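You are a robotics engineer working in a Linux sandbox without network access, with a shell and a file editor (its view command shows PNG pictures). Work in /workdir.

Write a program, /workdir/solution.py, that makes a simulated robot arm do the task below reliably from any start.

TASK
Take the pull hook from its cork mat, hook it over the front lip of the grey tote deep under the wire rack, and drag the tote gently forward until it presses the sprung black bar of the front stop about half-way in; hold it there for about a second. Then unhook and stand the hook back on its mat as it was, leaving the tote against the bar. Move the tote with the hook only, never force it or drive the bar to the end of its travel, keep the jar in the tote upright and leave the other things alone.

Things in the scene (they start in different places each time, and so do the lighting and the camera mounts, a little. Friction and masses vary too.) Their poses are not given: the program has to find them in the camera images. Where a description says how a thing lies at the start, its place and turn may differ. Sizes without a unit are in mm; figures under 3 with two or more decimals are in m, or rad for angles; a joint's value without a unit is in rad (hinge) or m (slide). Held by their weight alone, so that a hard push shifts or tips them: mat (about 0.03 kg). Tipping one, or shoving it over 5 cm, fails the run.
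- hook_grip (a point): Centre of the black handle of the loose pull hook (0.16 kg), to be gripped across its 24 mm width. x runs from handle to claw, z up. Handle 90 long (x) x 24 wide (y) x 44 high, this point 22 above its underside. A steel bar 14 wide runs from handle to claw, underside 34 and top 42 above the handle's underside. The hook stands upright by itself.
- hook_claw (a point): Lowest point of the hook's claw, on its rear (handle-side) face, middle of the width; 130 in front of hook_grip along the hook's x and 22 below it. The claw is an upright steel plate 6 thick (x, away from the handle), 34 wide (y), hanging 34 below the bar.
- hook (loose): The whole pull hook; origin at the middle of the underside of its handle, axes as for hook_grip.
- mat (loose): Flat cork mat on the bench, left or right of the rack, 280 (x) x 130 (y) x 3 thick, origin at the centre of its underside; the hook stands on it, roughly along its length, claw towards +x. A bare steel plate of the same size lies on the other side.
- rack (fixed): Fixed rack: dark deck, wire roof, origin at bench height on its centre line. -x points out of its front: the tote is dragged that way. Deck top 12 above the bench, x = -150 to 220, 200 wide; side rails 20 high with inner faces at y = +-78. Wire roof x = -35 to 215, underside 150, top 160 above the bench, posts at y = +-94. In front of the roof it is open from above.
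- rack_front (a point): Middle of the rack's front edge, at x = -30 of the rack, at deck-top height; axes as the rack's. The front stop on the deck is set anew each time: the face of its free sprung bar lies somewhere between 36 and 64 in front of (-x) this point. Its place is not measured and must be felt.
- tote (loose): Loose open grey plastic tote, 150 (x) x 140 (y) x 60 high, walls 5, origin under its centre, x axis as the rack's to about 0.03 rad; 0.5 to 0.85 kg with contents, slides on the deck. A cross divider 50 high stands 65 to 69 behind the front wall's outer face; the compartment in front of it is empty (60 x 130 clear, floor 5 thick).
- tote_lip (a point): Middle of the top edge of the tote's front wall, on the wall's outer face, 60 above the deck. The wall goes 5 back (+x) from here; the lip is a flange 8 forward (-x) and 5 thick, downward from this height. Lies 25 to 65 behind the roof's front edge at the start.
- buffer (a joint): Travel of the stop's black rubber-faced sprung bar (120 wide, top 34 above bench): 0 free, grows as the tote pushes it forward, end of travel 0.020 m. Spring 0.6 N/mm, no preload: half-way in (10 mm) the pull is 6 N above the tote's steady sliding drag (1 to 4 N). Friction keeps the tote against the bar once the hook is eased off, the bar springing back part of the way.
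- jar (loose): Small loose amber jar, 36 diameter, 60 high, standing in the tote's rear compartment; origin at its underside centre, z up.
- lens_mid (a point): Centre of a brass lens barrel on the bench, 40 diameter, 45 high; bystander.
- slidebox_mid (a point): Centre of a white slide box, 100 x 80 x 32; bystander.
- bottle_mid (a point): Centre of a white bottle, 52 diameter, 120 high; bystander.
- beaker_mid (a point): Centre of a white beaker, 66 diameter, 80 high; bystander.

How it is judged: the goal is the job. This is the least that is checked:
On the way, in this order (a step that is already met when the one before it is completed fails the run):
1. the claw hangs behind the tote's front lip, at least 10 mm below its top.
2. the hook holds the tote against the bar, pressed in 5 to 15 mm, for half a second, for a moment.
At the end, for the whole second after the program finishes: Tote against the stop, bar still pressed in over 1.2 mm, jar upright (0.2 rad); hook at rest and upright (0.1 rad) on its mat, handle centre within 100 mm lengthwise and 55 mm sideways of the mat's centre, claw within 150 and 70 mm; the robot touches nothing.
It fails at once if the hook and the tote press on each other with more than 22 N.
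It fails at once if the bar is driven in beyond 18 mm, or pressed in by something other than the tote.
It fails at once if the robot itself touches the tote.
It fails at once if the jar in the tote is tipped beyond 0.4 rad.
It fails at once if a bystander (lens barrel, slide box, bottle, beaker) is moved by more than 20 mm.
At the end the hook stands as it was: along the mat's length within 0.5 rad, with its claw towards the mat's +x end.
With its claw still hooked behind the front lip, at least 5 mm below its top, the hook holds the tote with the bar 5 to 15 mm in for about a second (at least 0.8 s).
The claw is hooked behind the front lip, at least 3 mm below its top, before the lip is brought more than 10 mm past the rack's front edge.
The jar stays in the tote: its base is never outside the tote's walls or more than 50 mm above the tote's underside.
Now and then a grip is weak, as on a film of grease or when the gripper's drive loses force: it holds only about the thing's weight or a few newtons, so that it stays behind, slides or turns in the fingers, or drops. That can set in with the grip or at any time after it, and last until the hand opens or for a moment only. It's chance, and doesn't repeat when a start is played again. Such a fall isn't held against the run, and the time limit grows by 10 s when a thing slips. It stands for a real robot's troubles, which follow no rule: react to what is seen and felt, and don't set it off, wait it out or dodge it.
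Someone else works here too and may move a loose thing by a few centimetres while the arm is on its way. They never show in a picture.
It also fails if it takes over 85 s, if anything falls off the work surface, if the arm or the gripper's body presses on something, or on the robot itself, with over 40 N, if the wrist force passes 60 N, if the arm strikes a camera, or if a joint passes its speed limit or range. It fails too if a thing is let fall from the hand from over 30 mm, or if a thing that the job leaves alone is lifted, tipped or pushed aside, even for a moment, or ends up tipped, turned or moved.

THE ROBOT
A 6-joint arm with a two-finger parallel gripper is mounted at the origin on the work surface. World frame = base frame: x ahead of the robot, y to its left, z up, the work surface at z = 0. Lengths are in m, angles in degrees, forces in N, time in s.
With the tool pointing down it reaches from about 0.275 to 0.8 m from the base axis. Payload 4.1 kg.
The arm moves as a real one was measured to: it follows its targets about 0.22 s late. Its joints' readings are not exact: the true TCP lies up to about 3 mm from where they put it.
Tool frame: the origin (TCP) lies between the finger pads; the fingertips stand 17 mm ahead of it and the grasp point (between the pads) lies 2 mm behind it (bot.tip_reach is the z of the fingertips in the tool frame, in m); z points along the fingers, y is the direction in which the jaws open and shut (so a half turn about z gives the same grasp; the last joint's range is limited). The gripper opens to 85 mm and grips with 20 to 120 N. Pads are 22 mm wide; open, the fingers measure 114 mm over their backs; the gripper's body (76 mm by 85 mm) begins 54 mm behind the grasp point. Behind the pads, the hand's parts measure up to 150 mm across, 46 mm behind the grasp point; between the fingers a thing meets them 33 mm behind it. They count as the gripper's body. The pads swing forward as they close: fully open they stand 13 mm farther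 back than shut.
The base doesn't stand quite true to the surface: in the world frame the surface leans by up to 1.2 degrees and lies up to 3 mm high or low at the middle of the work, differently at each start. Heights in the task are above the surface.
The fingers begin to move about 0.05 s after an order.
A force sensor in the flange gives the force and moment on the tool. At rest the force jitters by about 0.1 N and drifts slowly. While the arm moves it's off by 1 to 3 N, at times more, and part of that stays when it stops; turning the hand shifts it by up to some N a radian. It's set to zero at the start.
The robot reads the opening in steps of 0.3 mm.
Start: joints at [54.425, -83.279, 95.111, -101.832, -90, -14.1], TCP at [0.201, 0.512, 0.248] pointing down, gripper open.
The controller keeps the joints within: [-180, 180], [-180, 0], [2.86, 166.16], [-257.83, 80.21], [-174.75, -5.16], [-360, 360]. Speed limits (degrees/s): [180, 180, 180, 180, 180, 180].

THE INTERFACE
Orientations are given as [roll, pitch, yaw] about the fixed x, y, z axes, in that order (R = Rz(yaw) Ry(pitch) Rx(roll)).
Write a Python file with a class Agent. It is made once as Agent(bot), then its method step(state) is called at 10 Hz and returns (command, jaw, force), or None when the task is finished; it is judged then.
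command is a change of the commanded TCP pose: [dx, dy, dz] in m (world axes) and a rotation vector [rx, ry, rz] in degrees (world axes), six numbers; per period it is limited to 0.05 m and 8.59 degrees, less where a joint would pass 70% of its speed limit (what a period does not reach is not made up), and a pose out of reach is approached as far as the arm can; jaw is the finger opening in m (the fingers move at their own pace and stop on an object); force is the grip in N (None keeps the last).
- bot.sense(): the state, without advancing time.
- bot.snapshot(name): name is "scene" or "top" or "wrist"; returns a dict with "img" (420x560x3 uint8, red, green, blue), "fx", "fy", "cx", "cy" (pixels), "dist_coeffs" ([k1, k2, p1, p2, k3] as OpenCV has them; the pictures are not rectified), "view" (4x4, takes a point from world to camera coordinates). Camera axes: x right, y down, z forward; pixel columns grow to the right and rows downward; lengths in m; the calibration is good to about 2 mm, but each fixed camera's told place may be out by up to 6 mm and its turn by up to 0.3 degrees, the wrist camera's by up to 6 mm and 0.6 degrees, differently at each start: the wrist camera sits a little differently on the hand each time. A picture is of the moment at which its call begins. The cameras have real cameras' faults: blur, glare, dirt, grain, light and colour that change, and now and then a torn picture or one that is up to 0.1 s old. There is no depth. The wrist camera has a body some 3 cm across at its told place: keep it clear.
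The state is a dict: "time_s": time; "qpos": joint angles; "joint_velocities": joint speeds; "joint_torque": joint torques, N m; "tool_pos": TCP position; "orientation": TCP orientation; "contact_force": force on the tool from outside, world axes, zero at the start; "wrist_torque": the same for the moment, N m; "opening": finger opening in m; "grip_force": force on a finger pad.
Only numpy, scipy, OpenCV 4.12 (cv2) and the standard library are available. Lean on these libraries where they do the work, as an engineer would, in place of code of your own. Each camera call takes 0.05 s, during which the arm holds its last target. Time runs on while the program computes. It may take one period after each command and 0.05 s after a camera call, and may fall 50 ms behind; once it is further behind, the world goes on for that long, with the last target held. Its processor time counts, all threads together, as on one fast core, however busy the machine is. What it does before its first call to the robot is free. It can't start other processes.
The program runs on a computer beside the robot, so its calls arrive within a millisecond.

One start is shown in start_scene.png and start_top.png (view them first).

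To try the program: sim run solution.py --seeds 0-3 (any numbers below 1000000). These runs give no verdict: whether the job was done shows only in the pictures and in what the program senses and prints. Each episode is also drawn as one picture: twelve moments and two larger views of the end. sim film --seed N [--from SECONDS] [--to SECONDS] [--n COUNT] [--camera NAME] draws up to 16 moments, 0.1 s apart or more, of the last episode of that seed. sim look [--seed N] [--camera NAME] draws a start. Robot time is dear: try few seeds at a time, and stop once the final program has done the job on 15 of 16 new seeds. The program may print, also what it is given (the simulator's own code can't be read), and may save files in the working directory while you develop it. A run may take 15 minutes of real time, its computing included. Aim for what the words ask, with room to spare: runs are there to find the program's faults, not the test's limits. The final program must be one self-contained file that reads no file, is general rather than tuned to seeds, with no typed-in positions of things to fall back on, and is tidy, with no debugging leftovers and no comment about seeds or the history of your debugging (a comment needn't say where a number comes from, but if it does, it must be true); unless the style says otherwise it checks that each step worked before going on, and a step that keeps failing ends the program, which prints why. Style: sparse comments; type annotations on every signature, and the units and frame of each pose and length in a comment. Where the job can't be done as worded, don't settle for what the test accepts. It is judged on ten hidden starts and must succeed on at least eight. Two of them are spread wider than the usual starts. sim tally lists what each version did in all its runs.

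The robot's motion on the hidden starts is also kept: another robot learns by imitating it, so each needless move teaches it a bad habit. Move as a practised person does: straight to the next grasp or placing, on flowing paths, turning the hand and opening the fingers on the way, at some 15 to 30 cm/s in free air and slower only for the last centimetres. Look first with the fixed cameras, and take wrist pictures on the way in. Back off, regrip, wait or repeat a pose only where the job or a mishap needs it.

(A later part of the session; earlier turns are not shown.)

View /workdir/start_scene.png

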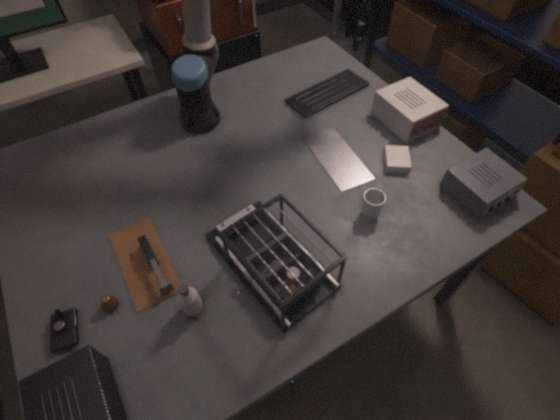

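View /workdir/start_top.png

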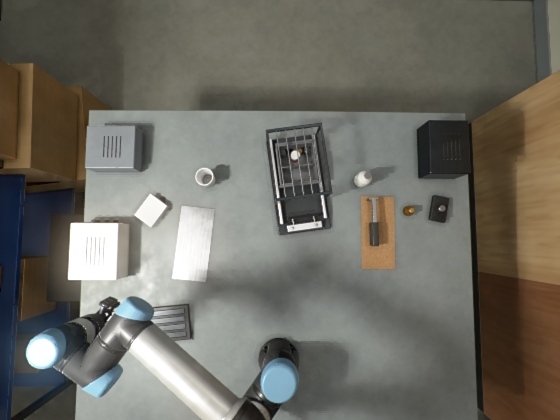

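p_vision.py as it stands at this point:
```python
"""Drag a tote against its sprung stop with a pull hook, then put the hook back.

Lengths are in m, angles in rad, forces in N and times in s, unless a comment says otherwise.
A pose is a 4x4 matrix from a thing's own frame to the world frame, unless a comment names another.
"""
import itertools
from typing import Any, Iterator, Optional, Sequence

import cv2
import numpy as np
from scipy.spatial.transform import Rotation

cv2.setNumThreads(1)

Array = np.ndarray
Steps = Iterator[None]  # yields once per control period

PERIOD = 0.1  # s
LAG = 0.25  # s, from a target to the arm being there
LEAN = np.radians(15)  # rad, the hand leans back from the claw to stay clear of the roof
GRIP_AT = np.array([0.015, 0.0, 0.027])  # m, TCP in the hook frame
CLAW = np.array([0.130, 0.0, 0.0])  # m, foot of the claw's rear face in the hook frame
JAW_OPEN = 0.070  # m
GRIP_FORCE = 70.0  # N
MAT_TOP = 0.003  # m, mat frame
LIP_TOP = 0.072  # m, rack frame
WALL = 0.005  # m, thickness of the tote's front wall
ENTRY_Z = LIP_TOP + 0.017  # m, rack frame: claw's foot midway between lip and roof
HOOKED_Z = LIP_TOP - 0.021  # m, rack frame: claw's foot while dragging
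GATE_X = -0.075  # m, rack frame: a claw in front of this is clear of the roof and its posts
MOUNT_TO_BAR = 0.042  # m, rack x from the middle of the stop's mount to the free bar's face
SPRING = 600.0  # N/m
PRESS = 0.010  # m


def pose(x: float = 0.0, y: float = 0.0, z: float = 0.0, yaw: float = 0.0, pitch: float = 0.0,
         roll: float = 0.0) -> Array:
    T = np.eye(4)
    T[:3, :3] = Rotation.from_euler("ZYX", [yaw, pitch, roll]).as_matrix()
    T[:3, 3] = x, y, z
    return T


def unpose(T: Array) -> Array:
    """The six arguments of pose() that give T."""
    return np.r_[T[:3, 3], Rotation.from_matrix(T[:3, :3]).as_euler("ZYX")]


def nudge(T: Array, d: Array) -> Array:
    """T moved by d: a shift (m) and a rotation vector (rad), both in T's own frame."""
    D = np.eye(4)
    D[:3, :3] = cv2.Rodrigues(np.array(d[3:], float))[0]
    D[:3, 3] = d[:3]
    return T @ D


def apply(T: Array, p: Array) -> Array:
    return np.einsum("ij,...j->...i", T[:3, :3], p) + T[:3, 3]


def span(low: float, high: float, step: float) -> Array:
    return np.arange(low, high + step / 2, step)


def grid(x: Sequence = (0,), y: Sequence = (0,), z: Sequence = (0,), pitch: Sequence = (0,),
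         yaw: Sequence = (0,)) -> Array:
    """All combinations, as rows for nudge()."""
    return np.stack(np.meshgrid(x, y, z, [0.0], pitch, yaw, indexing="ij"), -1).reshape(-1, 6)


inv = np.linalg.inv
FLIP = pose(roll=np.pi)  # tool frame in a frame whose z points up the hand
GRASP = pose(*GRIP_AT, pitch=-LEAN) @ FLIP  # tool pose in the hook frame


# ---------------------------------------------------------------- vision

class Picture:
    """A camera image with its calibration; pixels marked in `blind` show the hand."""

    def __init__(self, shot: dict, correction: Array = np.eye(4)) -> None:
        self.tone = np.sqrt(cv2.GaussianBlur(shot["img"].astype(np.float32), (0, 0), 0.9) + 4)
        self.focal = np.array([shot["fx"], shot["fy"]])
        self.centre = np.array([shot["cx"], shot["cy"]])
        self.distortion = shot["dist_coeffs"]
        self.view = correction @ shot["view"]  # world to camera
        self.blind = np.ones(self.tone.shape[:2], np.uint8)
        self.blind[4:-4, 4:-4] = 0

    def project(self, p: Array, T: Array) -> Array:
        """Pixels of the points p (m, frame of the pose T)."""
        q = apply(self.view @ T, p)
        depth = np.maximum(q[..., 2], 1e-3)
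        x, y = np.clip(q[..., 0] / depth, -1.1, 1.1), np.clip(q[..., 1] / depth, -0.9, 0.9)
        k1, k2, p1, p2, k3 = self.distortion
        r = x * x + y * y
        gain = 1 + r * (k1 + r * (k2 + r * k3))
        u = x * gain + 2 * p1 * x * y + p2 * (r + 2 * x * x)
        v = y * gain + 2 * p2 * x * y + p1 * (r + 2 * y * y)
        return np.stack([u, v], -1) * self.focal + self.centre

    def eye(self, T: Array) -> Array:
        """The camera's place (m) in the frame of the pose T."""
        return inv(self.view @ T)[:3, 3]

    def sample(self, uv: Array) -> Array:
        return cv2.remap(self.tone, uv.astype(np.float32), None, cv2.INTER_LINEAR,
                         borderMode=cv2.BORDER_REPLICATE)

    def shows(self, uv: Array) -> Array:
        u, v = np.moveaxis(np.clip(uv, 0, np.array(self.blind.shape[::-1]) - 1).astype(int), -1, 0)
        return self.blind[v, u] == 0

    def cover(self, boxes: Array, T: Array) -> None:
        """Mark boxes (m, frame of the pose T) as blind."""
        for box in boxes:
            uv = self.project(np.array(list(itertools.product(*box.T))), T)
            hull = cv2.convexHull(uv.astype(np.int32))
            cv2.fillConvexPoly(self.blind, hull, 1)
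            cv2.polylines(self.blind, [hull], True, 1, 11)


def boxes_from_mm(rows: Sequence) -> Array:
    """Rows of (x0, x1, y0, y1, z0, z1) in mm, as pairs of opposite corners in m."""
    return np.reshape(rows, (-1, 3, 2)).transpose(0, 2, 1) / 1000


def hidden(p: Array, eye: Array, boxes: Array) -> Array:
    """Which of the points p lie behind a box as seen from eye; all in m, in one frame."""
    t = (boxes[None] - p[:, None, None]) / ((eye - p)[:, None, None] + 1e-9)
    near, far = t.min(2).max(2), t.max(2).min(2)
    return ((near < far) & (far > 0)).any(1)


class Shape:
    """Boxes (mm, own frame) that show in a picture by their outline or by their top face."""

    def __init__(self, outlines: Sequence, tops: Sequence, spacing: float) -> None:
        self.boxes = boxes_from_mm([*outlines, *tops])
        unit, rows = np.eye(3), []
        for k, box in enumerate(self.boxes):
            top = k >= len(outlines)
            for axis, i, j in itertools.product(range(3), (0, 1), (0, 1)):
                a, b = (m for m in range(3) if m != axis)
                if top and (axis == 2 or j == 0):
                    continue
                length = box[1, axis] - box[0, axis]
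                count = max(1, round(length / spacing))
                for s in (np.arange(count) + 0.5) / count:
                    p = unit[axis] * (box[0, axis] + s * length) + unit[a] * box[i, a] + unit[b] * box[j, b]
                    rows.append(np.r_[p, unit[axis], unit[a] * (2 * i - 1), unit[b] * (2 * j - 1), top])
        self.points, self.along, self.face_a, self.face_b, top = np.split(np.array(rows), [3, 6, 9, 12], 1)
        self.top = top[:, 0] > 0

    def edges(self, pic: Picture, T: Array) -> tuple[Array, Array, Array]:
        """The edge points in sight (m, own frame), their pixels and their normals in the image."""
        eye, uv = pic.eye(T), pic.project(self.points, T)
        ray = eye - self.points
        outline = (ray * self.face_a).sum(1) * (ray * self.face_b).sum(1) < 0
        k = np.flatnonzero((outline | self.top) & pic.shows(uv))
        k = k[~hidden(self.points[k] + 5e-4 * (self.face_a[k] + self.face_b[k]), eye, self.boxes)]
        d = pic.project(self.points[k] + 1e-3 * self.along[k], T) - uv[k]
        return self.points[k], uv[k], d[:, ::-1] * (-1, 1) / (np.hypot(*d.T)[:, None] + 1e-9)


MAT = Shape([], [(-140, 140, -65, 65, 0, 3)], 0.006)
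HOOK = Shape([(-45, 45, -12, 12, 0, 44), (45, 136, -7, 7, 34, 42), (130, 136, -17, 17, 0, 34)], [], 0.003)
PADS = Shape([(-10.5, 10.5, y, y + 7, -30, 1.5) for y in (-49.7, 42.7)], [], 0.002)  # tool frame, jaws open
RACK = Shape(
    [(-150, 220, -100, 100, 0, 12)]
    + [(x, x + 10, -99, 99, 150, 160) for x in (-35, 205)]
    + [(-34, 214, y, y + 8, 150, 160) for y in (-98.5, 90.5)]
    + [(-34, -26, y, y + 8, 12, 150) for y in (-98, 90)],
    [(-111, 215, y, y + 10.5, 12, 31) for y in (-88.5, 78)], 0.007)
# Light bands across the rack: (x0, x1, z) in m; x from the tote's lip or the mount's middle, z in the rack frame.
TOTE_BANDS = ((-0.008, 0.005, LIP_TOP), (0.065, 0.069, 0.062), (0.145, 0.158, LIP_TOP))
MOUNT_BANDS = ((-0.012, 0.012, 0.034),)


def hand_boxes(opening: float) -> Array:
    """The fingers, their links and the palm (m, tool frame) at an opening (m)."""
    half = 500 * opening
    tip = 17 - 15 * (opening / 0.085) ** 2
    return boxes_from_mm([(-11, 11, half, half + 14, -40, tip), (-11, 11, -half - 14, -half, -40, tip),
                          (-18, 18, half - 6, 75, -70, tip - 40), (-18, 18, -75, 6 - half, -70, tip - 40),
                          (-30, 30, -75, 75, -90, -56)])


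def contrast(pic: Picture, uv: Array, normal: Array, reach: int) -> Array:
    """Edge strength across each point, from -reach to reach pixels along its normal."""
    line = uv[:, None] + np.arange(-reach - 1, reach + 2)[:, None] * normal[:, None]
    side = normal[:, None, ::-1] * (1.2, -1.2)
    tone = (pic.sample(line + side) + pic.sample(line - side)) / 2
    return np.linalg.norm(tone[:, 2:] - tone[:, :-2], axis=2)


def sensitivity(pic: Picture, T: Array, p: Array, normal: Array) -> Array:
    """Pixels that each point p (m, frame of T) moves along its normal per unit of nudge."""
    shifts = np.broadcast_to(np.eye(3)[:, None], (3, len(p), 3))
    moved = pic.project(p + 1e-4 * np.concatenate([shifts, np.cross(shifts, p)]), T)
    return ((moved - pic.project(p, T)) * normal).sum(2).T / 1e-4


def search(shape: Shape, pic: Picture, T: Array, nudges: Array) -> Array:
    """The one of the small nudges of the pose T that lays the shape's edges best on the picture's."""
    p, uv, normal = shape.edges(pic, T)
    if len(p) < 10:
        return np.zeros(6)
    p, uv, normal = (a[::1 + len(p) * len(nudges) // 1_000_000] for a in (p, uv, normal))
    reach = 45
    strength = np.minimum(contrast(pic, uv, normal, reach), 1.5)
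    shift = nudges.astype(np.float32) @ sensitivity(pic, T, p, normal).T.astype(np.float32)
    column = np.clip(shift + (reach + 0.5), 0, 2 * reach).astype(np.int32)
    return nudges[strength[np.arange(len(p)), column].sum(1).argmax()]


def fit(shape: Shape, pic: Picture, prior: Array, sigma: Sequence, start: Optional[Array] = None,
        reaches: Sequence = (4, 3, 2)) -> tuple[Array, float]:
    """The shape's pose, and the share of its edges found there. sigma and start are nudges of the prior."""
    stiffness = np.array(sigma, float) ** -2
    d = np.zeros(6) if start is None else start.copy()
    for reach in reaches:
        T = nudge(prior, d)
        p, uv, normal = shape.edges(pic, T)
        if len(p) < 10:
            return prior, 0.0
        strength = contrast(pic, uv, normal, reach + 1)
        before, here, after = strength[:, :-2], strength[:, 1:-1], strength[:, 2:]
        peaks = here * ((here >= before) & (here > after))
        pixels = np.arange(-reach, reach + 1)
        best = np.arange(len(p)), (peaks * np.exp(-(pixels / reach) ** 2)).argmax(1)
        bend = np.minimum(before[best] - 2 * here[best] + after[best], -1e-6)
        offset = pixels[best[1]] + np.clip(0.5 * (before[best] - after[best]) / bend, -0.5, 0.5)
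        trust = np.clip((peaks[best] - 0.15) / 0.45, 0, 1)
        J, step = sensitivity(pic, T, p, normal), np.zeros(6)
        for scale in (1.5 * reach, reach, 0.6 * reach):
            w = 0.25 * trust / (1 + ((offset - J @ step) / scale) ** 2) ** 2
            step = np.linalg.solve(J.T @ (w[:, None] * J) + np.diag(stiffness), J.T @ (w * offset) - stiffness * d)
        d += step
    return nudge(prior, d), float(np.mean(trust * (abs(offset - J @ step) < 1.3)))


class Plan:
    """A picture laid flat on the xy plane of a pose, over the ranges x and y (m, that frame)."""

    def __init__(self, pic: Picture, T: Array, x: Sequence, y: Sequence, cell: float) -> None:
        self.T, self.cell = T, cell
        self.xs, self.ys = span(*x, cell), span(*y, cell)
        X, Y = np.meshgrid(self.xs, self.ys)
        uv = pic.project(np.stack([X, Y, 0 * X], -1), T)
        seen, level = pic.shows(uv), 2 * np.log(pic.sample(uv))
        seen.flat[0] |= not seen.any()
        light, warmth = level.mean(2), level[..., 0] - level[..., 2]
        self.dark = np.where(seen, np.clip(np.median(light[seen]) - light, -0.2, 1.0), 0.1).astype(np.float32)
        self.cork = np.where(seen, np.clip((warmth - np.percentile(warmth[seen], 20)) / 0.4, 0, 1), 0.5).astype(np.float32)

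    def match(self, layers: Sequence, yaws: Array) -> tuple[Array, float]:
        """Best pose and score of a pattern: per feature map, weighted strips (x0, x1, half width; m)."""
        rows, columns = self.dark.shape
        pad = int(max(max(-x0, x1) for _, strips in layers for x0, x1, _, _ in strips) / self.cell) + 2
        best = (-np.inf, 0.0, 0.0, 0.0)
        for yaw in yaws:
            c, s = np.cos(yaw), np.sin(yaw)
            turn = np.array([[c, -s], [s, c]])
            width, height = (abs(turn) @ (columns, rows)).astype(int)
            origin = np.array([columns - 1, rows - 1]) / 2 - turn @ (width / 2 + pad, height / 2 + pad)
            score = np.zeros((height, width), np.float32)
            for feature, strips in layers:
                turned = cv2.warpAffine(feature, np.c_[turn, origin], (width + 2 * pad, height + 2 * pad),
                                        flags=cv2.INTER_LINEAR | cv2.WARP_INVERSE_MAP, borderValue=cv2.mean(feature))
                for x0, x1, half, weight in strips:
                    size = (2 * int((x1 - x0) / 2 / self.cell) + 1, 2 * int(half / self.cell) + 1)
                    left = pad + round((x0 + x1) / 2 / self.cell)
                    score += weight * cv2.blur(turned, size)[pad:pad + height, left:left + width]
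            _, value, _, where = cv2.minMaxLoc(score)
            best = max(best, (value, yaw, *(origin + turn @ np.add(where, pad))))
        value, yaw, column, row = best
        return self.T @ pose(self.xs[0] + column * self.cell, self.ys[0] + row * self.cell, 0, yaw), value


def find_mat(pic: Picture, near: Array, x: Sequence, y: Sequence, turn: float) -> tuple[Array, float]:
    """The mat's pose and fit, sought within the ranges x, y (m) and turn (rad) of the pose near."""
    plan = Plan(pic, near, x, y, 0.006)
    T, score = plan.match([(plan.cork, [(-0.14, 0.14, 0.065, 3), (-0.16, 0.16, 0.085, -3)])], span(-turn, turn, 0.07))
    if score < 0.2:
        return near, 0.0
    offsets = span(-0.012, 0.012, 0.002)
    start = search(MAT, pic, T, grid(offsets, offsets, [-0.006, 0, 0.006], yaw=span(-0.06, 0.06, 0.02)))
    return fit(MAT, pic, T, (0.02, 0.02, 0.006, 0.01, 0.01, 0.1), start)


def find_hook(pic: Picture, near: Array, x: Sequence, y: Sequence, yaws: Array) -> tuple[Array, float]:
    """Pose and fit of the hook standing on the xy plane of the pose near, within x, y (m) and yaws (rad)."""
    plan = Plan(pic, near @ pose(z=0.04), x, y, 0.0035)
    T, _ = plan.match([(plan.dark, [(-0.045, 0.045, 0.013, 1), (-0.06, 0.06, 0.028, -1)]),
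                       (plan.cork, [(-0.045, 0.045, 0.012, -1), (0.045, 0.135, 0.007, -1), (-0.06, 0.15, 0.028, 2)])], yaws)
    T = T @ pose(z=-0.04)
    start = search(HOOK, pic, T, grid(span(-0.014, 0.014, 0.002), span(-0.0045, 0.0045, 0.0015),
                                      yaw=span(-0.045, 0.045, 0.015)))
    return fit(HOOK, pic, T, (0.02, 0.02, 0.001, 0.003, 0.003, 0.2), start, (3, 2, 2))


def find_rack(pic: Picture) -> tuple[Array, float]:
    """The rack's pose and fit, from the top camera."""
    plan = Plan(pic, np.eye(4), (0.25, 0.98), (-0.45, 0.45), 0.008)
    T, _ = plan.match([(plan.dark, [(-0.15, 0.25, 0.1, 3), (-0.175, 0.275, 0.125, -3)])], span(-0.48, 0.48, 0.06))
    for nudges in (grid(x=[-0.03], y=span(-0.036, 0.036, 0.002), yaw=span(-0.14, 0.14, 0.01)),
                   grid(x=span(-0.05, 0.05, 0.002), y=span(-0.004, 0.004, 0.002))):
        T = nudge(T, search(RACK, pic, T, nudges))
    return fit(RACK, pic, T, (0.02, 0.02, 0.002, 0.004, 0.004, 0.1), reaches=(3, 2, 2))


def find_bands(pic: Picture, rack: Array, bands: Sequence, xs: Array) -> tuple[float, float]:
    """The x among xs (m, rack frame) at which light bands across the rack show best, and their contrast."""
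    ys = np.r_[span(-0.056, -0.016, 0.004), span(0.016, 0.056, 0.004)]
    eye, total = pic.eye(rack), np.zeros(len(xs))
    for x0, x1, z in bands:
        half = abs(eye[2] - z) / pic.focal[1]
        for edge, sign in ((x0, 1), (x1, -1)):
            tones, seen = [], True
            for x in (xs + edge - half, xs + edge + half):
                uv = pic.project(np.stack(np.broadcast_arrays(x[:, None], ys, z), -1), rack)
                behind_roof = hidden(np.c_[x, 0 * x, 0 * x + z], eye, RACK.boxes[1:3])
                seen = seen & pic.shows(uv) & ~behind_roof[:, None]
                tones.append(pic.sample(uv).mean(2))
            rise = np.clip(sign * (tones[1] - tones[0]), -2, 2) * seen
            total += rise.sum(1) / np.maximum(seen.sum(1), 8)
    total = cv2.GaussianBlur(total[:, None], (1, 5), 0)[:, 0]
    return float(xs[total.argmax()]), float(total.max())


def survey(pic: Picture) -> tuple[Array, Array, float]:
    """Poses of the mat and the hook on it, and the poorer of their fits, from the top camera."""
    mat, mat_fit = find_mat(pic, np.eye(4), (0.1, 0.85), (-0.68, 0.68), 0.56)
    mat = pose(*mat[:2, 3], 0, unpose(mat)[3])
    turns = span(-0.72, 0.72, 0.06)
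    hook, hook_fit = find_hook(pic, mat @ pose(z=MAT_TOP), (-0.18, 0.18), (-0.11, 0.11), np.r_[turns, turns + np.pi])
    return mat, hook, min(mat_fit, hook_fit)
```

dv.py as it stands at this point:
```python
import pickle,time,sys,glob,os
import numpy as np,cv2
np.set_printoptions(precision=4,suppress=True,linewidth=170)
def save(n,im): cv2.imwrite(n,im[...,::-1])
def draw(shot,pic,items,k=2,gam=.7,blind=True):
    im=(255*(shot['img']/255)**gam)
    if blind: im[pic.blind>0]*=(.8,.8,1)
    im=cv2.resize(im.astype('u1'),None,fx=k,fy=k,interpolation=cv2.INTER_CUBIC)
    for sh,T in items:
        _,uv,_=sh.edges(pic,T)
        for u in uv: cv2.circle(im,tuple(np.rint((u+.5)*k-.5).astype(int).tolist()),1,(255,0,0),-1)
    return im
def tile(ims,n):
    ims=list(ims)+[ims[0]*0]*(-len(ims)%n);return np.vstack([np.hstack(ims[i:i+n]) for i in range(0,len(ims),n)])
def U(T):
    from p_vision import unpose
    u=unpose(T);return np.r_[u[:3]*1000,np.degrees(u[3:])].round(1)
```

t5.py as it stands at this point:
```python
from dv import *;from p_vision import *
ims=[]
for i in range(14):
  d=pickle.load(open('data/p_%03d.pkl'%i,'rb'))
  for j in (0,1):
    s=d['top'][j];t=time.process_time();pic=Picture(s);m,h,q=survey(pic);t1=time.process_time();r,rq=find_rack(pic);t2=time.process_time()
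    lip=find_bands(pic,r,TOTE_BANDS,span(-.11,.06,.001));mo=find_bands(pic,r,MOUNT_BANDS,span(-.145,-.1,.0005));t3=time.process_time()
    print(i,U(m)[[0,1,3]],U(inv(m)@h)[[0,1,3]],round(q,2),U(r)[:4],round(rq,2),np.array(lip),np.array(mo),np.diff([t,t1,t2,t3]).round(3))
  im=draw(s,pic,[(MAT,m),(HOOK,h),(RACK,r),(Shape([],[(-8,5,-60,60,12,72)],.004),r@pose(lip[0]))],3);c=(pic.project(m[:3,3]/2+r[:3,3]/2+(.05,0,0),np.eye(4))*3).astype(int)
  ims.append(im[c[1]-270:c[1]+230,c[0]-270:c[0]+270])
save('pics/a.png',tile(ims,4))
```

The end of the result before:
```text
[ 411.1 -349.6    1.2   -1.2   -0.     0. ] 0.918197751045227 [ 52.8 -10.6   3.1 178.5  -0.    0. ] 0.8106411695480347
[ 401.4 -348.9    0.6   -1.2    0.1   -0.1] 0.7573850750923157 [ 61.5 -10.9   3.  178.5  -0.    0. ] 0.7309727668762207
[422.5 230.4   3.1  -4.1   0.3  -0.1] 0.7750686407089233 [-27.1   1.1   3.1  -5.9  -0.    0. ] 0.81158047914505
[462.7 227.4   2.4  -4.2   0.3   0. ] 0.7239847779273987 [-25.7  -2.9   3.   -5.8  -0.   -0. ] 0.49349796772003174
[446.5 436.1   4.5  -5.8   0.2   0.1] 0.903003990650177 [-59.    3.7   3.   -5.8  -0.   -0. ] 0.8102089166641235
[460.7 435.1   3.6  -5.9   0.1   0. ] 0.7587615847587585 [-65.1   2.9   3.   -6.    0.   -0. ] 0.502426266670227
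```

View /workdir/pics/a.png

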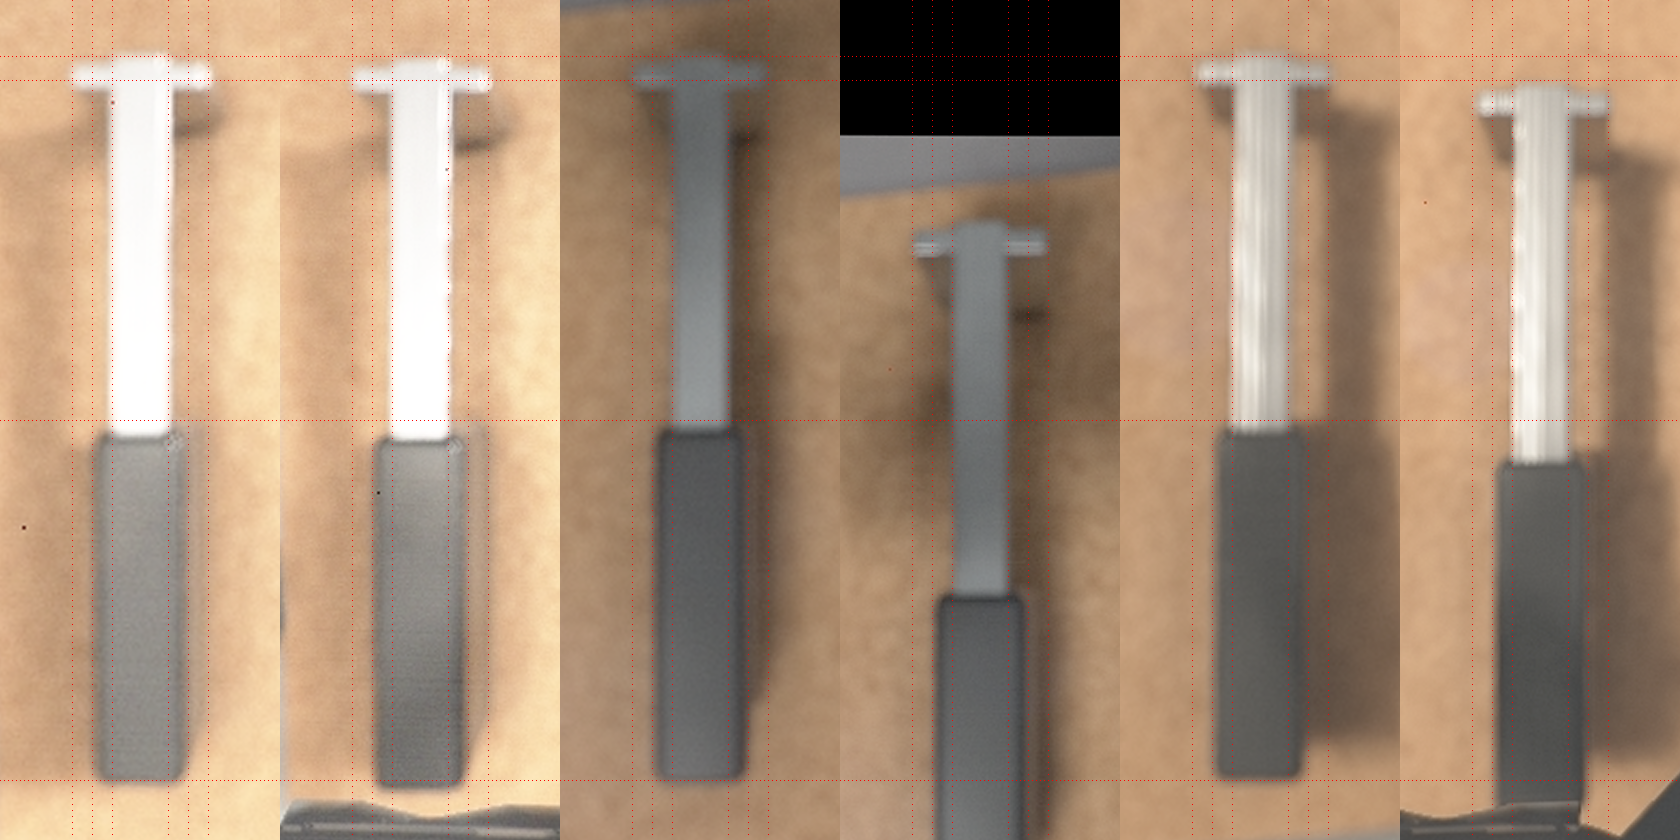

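```bash
cd /workdir; python3 - <<'E'
s=open('p_vision.py').read()
def rep(a,b):
    global s
    assert s.count(a)==1,a
    s=s.replace(a,b)
rep('''HOOK = Shape([(-45, 45, -12, 12, 0, 44), (45, 136, -7, 7, 34, 42), (130, 136, -17, 17, 0, 34)], [], 0.003)''',
'''# The handle's edges are rounded, so its top looks a little smaller than it is.
HOOK = Shape([], [(-44.5, 42, -10.8, 10.8, 0, 43), (42, 136, -7, 7, 34, 42), (130, 136, -17, 17, 0, 34)], 0.0025)''')
a=s.index("    return boxes_from_mm([(-11, 11");b=s.index("def contrast")
s=s[:a]+'''    side = [(-11, 11, half, half + 12, -40, tip), (-14, 14, half - 2, 75, -70, tip - 42),
            (-18, 18, half / 2, 75, -70, tip - 54)]
    other = [(x0, x1, -y1, -y0, z0, z1) for x0, x1, y0, y1, z0, z1 in side]
    return boxes_from_mm([*side, *other, (-18, 18, -75, 75, -90, -64)])


'''+s[b:]
rep('''    def edges(self, pic: Picture, T: Array) -> tuple[Array, Array, Array]:
        """The edge points in sight (m, own frame), their pixels and their normals in the image."""''',
'''    def edges(self, pic: Picture, T: Array) -> tuple[Array, Array, Array, Array]:
        """The edge points in sight (m, own frame), their pixels, image normals and weights.

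        Lengthwise edges share one half of the weight and crosswise edges the other.
        """''')
rep('''        return self.points[k], uv[k], d[:, ::-1] * (-1, 1) / (np.hypot(*d.T)[:, None] + 1e-9)''',
'''        lengthwise = self.along[k, 0] > 0
        weight = 0.5 / np.maximum(np.where(lengthwise, lengthwise.sum(), (~lengthwise).sum()), 6)
        return self.points[k], uv[k], d[:, ::-1] * (-1, 1) / (np.hypot(*d.T)[:, None] + 1e-9), weight''')
a=s.index("    p, uv, normal = shape.edges(pic, T)\n    if len(p) < 10:\n        return np.zeros(6)");b=s.index("def fit(")
s=s[:a]+'''    edges = shape.edges(pic, T)
    if len(edges[0]) < 10:
        return np.zeros(6)
    p, uv, normal, weight = (a[::1 + len(a) * len(nudges) // 800_000] for a in edges)
    shift = nudges.astype(np.float32) @ sensitivity(pic, T, p, normal).T.astype(np.float32)
    reach = min(int(abs(shift).max()) + 1, 130)
    strength = np.tanh(contrast(pic, uv, normal, reach) / 1.5)
    column = np.clip(shift + (reach + 0.5), 0, 2 * reach).astype(np.int32)
    return nudges[(strength[np.arange(len(p)), column] @ weight).argmax()]


'''+s[b:]
rep("        p, uv, normal = shape.edges(pic, T)\n        if len(p) < 10:\n            return prior","        p, uv, normal, weight = shape.edges(pic, T)\n        if len(p) < 10:\n            return prior")
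rep("float(np.mean(trust * (abs(offset - J @ step) < 1.3)))","float(weight @ (trust * (abs(offset - J @ step) < 1.4)))")
a=s.index("    offsets = span(-0.012, 0.012, 0.002)\n");b=s.index("def find_rack")
s=s[:a]+'''    start = search(MAT, pic, T, grid(span(-0.05, 0.05, 0.002), span(-0.008, 0.008, 0.002), [-0.006, 0, 0.006],
                                     yaw=span(-0.06, 0.06, 0.02)))
    return fit(MAT, pic, T, (0.05, 0.02, 0.006, 0.01, 0.01, 0.1), start)


def fit_hook(pic: Picture, T: Array, slack: float = 1.0) -> tuple[Array, float]:
    """Pose and fit of the hook near the pose T; slack scales how far from it."""
    nudges = grid(span(-0.014 * slack, 0.014 * slack, 0.001), span(-0.0045 * slack, 0.0045 * slack, 0.0012),
                  yaw=span(-0.045 * slack, 0.045 * slack, 0.012))
    sigma = np.array((0.02, 0.02, 0.0007, 0.002, 0.002, 0.2)) * slack
    return fit(HOOK, pic, T, sigma, search(HOOK, pic, T, nudges), (3, 2, 2))


def find_hook(pic: Picture, near: Array, x: Sequence, y: Sequence, yaws: Array) -> tuple[Array, float]:
    """Pose and fit of the hook standing on the xy plane of the pose near, within x, y (m) and yaws (rad)."""
    plan = Plan(pic, near @ pose(z=0.04), x, y, 0.0035)
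    T, _ = plan.match([(plan.dark, [(-0.045, 0.045, 0.013, 1), (-0.06, 0.06, 0.028, -1)]),
                       (plan.cork, [(-0.045, 0.045, 0.012, -1), (0.045, 0.135, 0.007, -1), (-0.06, 0.15, 0.028, 2)])],
                      yaws)
    return fit_hook(pic, T @ pose(z=-0.04))


def find_slip(pic: Picture, held: Array) -> Optional[Array]:
    """The hook's pose if the picture shows it slid or turned in the fingers from the pose held."""
    best, quality = fit(HOOK, pic, held, (0.0005, 0.0002, 0.0005, 0.001, 0.005, 0.002), reaches=(2, 2))
    if quality > 0.7:
        return None
    quality = max(quality + 0.15, 0.55)
    nudges = grid(span(-0.008, 0.04, 0.001), z=span(-0.024, 0.006, 0.002), pitch=span(-0.12, 0.12, 0.03))
    for pitch in (0.0, 0.25, 0.5):
        T = held @ pose(*GRIP_AT, pitch=pitch) @ pose(*-GRIP_AT)
        T, q = fit(HOOK, pic, T, (0.02, 0.0002, 0.006, 0.001, 0.1, 0.002), search(HOOK, pic, T, nudges), (3, 2))
        if q > quality:
            best, quality = T, q + 0.03
    slide, _, sink = apply(inv(held) @ best, GRIP_AT) - GRIP_AT
    dip = apply(inv(held) @ best, CLAW)[2]
    return best if abs(slide) > 0.0025 or abs(sink) > 0.006 or abs(dip) > 0.008 else None


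'''+s[b:]
rep("MOUNT_TO_BAR = 0.042","MOUNT_TO_BAR = 0.044")
open('p_vision.py','w').write(s)
E
sed -i 's/_,uv,_=sh.edges/_,uv,_,_=sh.edges/' dv.py; export OPENBLAS_NUM_THREADS=1; python3 t5.py | cut -c1-150
cat > t7.py <<'E'
from dv import *;from p_vision import *
def tool(st): return pose(*st["tool_pos"], *np.radians(st["orientation"][::-1]))
log,notes,shots,C=pickle.load(open('data/r_124600_18239.pkl','rb'))
mat,hook,_=survey(Picture(shots[1]))
def P(k):
    s=shots[k];pic=Picture(s,C);pic.cover(hand_boxes(s['st']['opening']),tool(s['st']));return pic,tool(s['st'])
for k in(2,3,4,5):
    pic,_=P(k);t=time.time();m,q=find_mat(pic,mat,(-.22,.22),(-.15,.15),.21);h,hq=find_hook(pic,pose(*hook[:2,3],m[2,3]+.003,unpose(hook)[3]),(-.12,.21),(-.1,.1),span(-.42,.42,.06));print(U(m),q,U(h),hq,time.time()-t)
pic,T=P(6);h,q=fit_hook(pic,h);print(U(h),q);g=inv(T)@h
for k in range(7,21):
    if shots[k]['name']!='wrist':continue
    pic,T=P(k);t=time.time();r=find_slip(pic,T@g);t=time.time()-t
    out=[]
    for d in (pose(-.004),pose(-.02),pose(z=.008),pose(*GRIP_AT,pitch=-.12)@pose(*-GRIP_AT),pose(*GRIP_AT,pitch=-.35)@pose(*-GRIP_AT)):
        r2=find_slip(pic,T@g@d);out.append(None if r2 is None else U(inv(T@g)@r2)[[0,2,4]])
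    print(k,round(fit(HOOK,pic,T@g,(0.0005, 0.0002, 0.0005, 0.001, 0.005, 0.002), reaches=(2, 2))[1],2),r,round(t,3),*out)
E
python3 t7.py
```

```text
0 [418.8 232.8  -4.2] [-27.1   1.7  -6. ] 0.87 [572.5 -20.6  -0.2   7.5] 0.82 [0.012  7.3156] [-0.1285  4.    ] [0.176 0.053 0.013]
0 [418.8 232.8  -4.2] [-27.1   1.7  -6. ] 0.87 [572.4 -20.6  -0.2   7.5] 0.81 [0.012  7.3008] [-0.1285  4.    ] [0.115 0.051 0.013]
1 [ 411.7 -345.7   -1.6] [ 53.9 -12.1 178.8] 0.97 [ 608.7 -147.6    1.1   -8.7] 0.93 [0.013  5.6651] [-0.115  4.   ] [0.111 0.07  0.014]
1 [ 411.7 -345.7   -1.6] [ 53.9 -12.2 178.8] 0.97 [ 608.7 -147.6    1.1   -8.7] 0.93 [0.013  5.6636] [-0.115  4.   ] [0.116 0.054 0.012]
2 [ 377.3 -336.6   -3.9] [  78.9   22.  -162. ] 0.85 [636.6 -66.8   0.1   1.2] 0.8 [0.021  5.9739] [-0.134  4.   ] [0.11  0.05  0.014]
2 [ 377.3 -336.6   -4. ] [  78.9   22.1 -162. ] 0.84 [636.5 -66.8   0.1   1.3] 0.81 [0.021  5.9845] [-0.134  4.   ] [0.117 0.06  0.014]
3 [456.8 438.8  -6. ] [-59.1   5.1  -5.9] 0.94 [636.2  76.1   0.5  -7.4] 0.83 [0.005  5.9596] [-0.12    3.8459] [0.113 0.052 0.012]
3 [456.7 438.6  -6. ] [-59.    5.5  -6. ] 0.94 [636.3  76.2   0.3  -7.4] 0.84 [0.005  6.1076] [-0.12    3.8376] [0.108 0.051 0.012]
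4 [538.7 259.2   1.4] [-56.5  29.4   2.2] 0.97 [673.9   5.2  -1.   -7.4] 0.89 [0.023  7.9773] [-0.122  4.   ] [0.119 0.051 0.013]
4 [538.7 259.1   1.4] [-56.7  29.5   2.2] 0.96 [673.9   5.2  -1.   -7.4] 0.89 [0.023 7.996] [-0.122  4.   ] [0.112 0.058 0.013]
5 [ 363.  -255.4   -7.7] [ -7.  -19.1  22.5] 0.81 [607.4  88.   -1.5  -4.2] 0.93 [-0.004   5.7295] [-0.1335  3.9638] [0.112 0.052 0.013]
5 [ 363.  -255.4   -7.7] [ -7.1 -19.1  22.5] 0.8 [607.5  88.   -1.5  -4.2] 0.93 [-0.004  5.733] [-0.1335  3.9627] [0.111 0.053 0.013]
6 [ 468.5 -298.     8.4] [-13.9  23.4 -24.2] 0.77 [642.9  27.6  -1.   -4.7] 0.89 [0.024  6.2442] [-0.1285  4.    ] [0.114 0.051 0.013]
6 [ 468.6 -298.     8.4] [-13.9  23.3 -24.2] 0.76 [642.9  27.6  -1.   -4.7] 0.89 [0.024  6.2425] [-0.1285  4.    ] [0.106 0.048 0.012]
7 [ 323.7 -312.    -1.1] [  76.7   11.6 -165.2] 0.75 [654.7 -48.6  -0.2  -2.1] 0.87 [0.016  8.0185] [-0.1105  4.    ] [0.105 0.05  0.012]
7 [ 324.2 -311.9   -1. ] [  77.1    5.7 -168.7] 0.87 [654.6 -48.6  -0.2  -2. ] 0.87 [0.016  8.1027] [-0.1105  4.    ] [0.1   0.049 0.013]
8 [466.2 284.    3.6] [-34.8 -21.7  18.3] 0.87 [644.3  37.   -0.8   4.7] 0.81 [-0.003   4.4447] [-0.1165  3.9536] [0.131 0.049 0.012]
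8 [466.2 284.4   3.8] [-35.  -21.   17.3] 0.92 [644.2  36.7  -0.6   4.6] 0.81 [-0.003   4.8009] [-0.116   3.9598] [0.108 0.052 0.012]
9 [481.6 316.5   2.4] [-73.3  21.3   2.2] 0.82 [629.3  59.9  -0.2   4.9] 0.87 [-0.003  7.332] [-0.1145  4.    ] [0.106 0.049 0.013]
9 [481.5 316.5   2.4] [-73.4  21.5   2.1] 0.84 [629.2  59.9  -0.2   4.9] 0.88 [-0.002   7.3091] [-0.1145  4.    ] [0.104 0.049 0.012]
10 [ 465.1 -293.3    0.9] [  25.4   15.6 -157. ] 0.63 [638.8 -89.2  -0.4  -7.9] 0.92 [0.027  5.6063] [-0.1315  3.5011] [0.134 0.049 0.012]
10 [ 465.1 -293.4    0.9] [  24.6   16.1 -156.7] 0.76 [638.9 -89.4  -0.9  -8. ] 0.9 [0.027  5.3358] [-0.1315  2.5064] [0.11  0.05  0.012]
11 [ 419.3 -324.8    7.1] [ 38.2  -1.4 173.5] 0.9 [638.5 -46.3  -0.3  -6.3] 0.88 [0.008  7.7921] [-0.123  4.   ] [0.125 0.05  0.012]
11 [ 419.3 -324.7    7. ] [ 38.2  -1.4 173.6] 0.91 [638.5 -46.3  -0.3  -6.3] 0.88 [0.008  7.7847] [-0.123  4.   ] [0.107 0.049 0.012]
12 [ 401.5 -217.7   -5.6] [-22.4   4.5  -1.2] 0.94 [626.7 157.   -0.3  -5.8] 0.77 [0.027  6.3562] [-0.125   3.9859] [0.112 0.05  0.013]
12 [ 401.5 -217.7   -5.6] [-22.5   4.6  -1.3] 0.93 [626.8 157.1  -0.3  -5.8] 0.78 [0.027  6.3247] [-0.125   3.9807] [0.109 0.052 0.012]
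13 [408.2 369.   -0.1] [-16.  -21.4   3.5] 0.97 [604.8  82.9  -0.3  -4.3] 0.87 [0.026  3.8188] [-0.1345  3.9059] [0.134 0.05  0.012]
13 [407.7 369.   -0.1] [-15.5 -21.4   3.6] 0.97 [604.9  82.9  -0.4  -4.3] 0.85 [0.026  3.6723] [-0.1345  3.9129] [0.105 0.051 0.012]
[ 458.1 -352.     1.5   -1.1   -0.1   -0. ] 0.6014132993749794 [ 460.9 -364.2    4.4  176.7   -0.    -0. ] 0.8441860789792586 0.045479774475097656
[ 407.8 -351.6   -0.    -1.5   -0.1    0.1] 0.9471733895263501 [ 460.7 -362.7    3.6  177.2   -0.     0. ] 0.9162567361195877 0.04468822479248047
[ 408.  -351.4    0.1   -1.5   -0.3    0.2] 0.9575303450817273 [ 460.6 -362.6    3.8  177.2   -0.     0. ] 0.9219525124629333 0.04279017448425293
[ 342.4 -349.2    0.    -1.6   -0.3   -0. ] 0.4896718435749576 [ 460.5 -362.2    4.1  177.2   -0.     0. ] 0.8881321804722146 0.04886031150817871
[ 461.  -362.2    4.5  177.3   -0.     0. ] 0.8265765765765767
7 0.87 None 0.003 [ 0.2 -1.4 -0.1] [ 0.1 -1.2  0. ] None [ 0.9 -2.5 -1. ] [ 0.8 -2.3 -0.9]
9 0.83 None 0.003 [ 0.6  0.6 -0.5] None [0.2 1.7 0.1] [ 1.1 -0.2 -1.1] [ 1. -0. -1.]
10 0.79 None 0.003 [ 0.7  0.6 -0.6] [-17.1   0.2  -0.3] [ 0.3  1.5 -0. ] [ 1.1 -0.2 -1.2] [ 1.  -0.1 -1.1]
11 0.76 None 0.003 [ 1.   0.2 -1. ] [ 1.   0.3 -1. ] [ 0.5  1.4 -0.3] [ 1.5 -0.7 -1.7] [  7.5 -10.1  -9.5]
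12 0.79 None 0.003 [ 1.2  0.4 -1.2] None [ 0.7  1.5 -0.5] [ 1.7 -0.4 -1.9] [ 1.6 -0.3 -1.8]
13 0.64 None 0.035 [-0.2  2.9  0.4] None None None [ 0.3  2.1 -0.3]
14 0.77 None 0.003 [-10.    1.2  -0.8] None None None [ 0.7  0.9 -0.7]
15 0.87 None 0.003 [ 1.  -0.2 -1.3] None [ 0.4  1.5 -0.3] None [ 1.6 -1.4 -2.1]
16 0.78 None 0.003 [ 0.8  0.  -0.8] None [0.2 1.5 0. ] [ 1.3 -0.9 -1.6] [  8.3 -10.8 -10.5]
17 0.71 None 0.003 [ 0.9 -0.4 -1. ] None [ 0.5  0.6 -0.5] None [  9.5  -9.1 -11.5]
18 0.81 None 0.003 [ 0.5  0.5 -0.3] None [0.1 1.6 0.3] [ 0.9 -0.3 -0.9] [0.1 1.3 0.4]
19 0.77 None 0.003 [ 1.  -3.1 -1.1] [ 0.9 -3.  -1. ] [ 0.2 -1.4 -0. ] [ 1.8 -4.9 -2.4] [ 1.5 -4.1 -1.8]
20 0.81 None 0.003 [ 0.4 -2.2 -0.4] [ 0.3 -2.1 -0.3] None [-0.3 -1.1  0.5] [ 1.  -3.2 -1.2]
```

```bash
cd /workdir; export OPENBLAS_NUM_THREADS=1; python3 - <<'E'
s=open('p_vision.py').read()
def rep(a,b):
    global s
    assert s.count(a)==1,a
    s=s.replace(a,b)
a=s.index("def find_slip");b=s.index("def find_rack")
s=s[:a]+'''def find_slip(pic: Picture, held: Array) -> Optional[Array]:
    """The hook's pose if the picture shows it slid or turned in the fingers from the pose held."""
    best, _ = fit(HOOK, pic, held, (0.0005, 0.0002, 0.001, 0.001, 0.01, 0.002), reaches=(2, 2))
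    needed = 1.15 * evidence(HOOK, pic, best) + 0.03
    nudges = grid(span(-0.008, 0.04, 0.001), z=span(-0.024, 0.006, 0.002), pitch=span(-0.12, 0.12, 0.03))
    for pitch in (0.0, 0.25, 0.5):
        T = held @ pose(*GRIP_AT, pitch=pitch) @ pose(*-GRIP_AT)
        T, share = fit(HOOK, pic, T, (0.02, 0.0002, 0.006, 0.001, 0.1, 0.002), search(HOOK, pic, T, nudges), (3, 2))
        strength = evidence(HOOK, pic, T)
        if share > 0.55 and strength > needed:
            best, needed = T, strength
    slide, _, sink = apply(inv(held) @ best, GRIP_AT) - GRIP_AT
    dip = apply(inv(held) @ best, CLAW)[2]
    return best if abs(slide) > 0.0025 or abs(sink) > 0.006 or abs(dip) > 0.008 else None


'''+s[b:]
rep("def search(",'''def evidence(shape: Shape, pic: Picture, T: Array) -> float:
    """How strongly the picture shows the shape's edges at the pose T, from 0 to 1."""
    p, uv, normal, weight = shape.edges(pic, T)
    return float(np.tanh(contrast(pic, uv, normal, 1).max(1) / 2.5) @ weight) if len(p) else 0.0


def search(''')
rep("strength = np.tanh(contrast(pic, uv, normal, reach) / 1.5)","strength = np.tanh(contrast(pic, uv, normal, reach) / 2.5)")
open('p_vision.py','w').write(s)
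E
python3 t7.py; cat >> t7.py <<'E'
pic,_=P(2);m,q=find_mat(pic,mat,(-.22,.22),(-.15,.15),.21)
plan=Plan(pic,mat,(-.22,.22),(-.15,.15),.006);T,sc=plan.match([(plan.cork, [(-0.14, 0.14, 0.065, 3), (-0.16, 0.16, 0.085, -3)])], span(-.21,.21, 0.07));print(U(T),sc)
save('pics/a.png',draw(shots[2],pic,[(MAT,m),(MAT,T)]))
E
python3 t7.py | tail -1
```

View /workdir/pics/a.png

```text
[ 458.1 -352.     1.4   -1.1   -0.1   -0. ] 0.5992851752508064 [ 460.9 -364.2    4.4  176.6   -0.    -0. ] 0.8507003581262476 0.04811382293701172
[ 439.2 -352.4    1.4   -1.5   -0.1   -0. ] 0.4764833152838542 [ 460.8 -362.6    4.6  177.2   -0.     0. ] 0.9417820285757378 0.04481172561645508
[ 408.  -351.4    0.1   -1.5   -0.3    0.2] 0.9512170992947958 [ 460.6 -362.6    3.8  177.2   -0.     0. ] 0.9219658454259232 0.04456210136413574
[ 342.3 -349.2    0.    -1.6   -0.3   -0. ] 0.48994454179260444 [ 460.5 -362.2    4.1  177.2   -0.     0. ] 0.8822613059480982 0.0460965633392334
[ 461.  -362.2    4.5  177.3   -0.     0. ] 0.8265765765765767
7 0.92 None 0.039 [ 0.2 -1.4 -0.1] [ 0.1 -1.2 -0. ] [-0.4  0.2  0.8] [-0.5  0.   1. ] [-0.7  0.2  1.1]
9 0.83 None 0.04 [ 0.6  0.7 -0.5] [ 0.6  0.7 -0.4] [0.3 1.7 0.1] [0.2 1.4 0.2] [ 1. -0. -1.]
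10 0.79 None 0.04 [ 0.7  0.6 -0.5] [ 0.6  0.6 -0.5] [ 0.3  1.5 -0. ] [ 1.1 -0.2 -1.2] [ 1.  -0.1 -1.1]
11 0.76 None 0.038 [ 1.   0.3 -1. ] [ 1.   0.2 -1. ] [ 0.5  1.4 -0.3] [ 0.7  0.9 -0.5] [ 0.6  0.9 -0.4]
12 0.79 None 0.038 [ 1.2  0.4 -1.2] None None [ 1.7 -0.4 -1.9] [ 1.6 -0.3 -1.8]
13 0.64 None 0.039 [-0.2  2.9  0.4] [-0.2  2.9  0.4] None [ 0.4  1.9 -0.4] [ 0.3  2.1 -0.3]
14 0.77 None 0.038 [-10.    1.3  -0.8] None None [ 0.6  1.  -0.6] [ 0.7  0.9 -0.7]
15 0.87 None 0.039 [ 1.  -0.2 -1.3] None None [ 1.7 -1.6 -2.3] [ 1.6 -1.3 -2.1]
16 0.78 None 0.038 [ 0.7  0.  -0.8] None None [ 0.3  0.7 -0.2] [ 0.2  0.8 -0.1]
17 0.71 None 0.041 [ 0.9 -0.4 -1. ] None [ 0.5  0.6 -0.5] [ 0.4  0.3 -0.4] [ 0.3  0.4 -0.2]
18 0.75 None 0.039 [ 0.5  0.5 -0.3] None [0.1 1.5 0.3] [0.1 1.2 0.3] [0.1 1.3 0.4]
19 0.77 None 0.036 [ 1.  -3.1 -1.1] [ 0.9 -3.  -1. ] [ 0.2 -1.4 -0. ] [ 0.  -1.6  0.2] [-0.1 -1.3  0.4]
20 0.81 None 0.038 [ 0.4 -2.2 -0.4] [ 0.3 -2.1 -0.3] [-0.2 -0.6  0.6] [ 1.1 -3.3 -1.3] [-0.5 -0.6  0.8]
[ 407.9 -351.8    0.     2.4    0.     0. ] 0.6960983276367188
```

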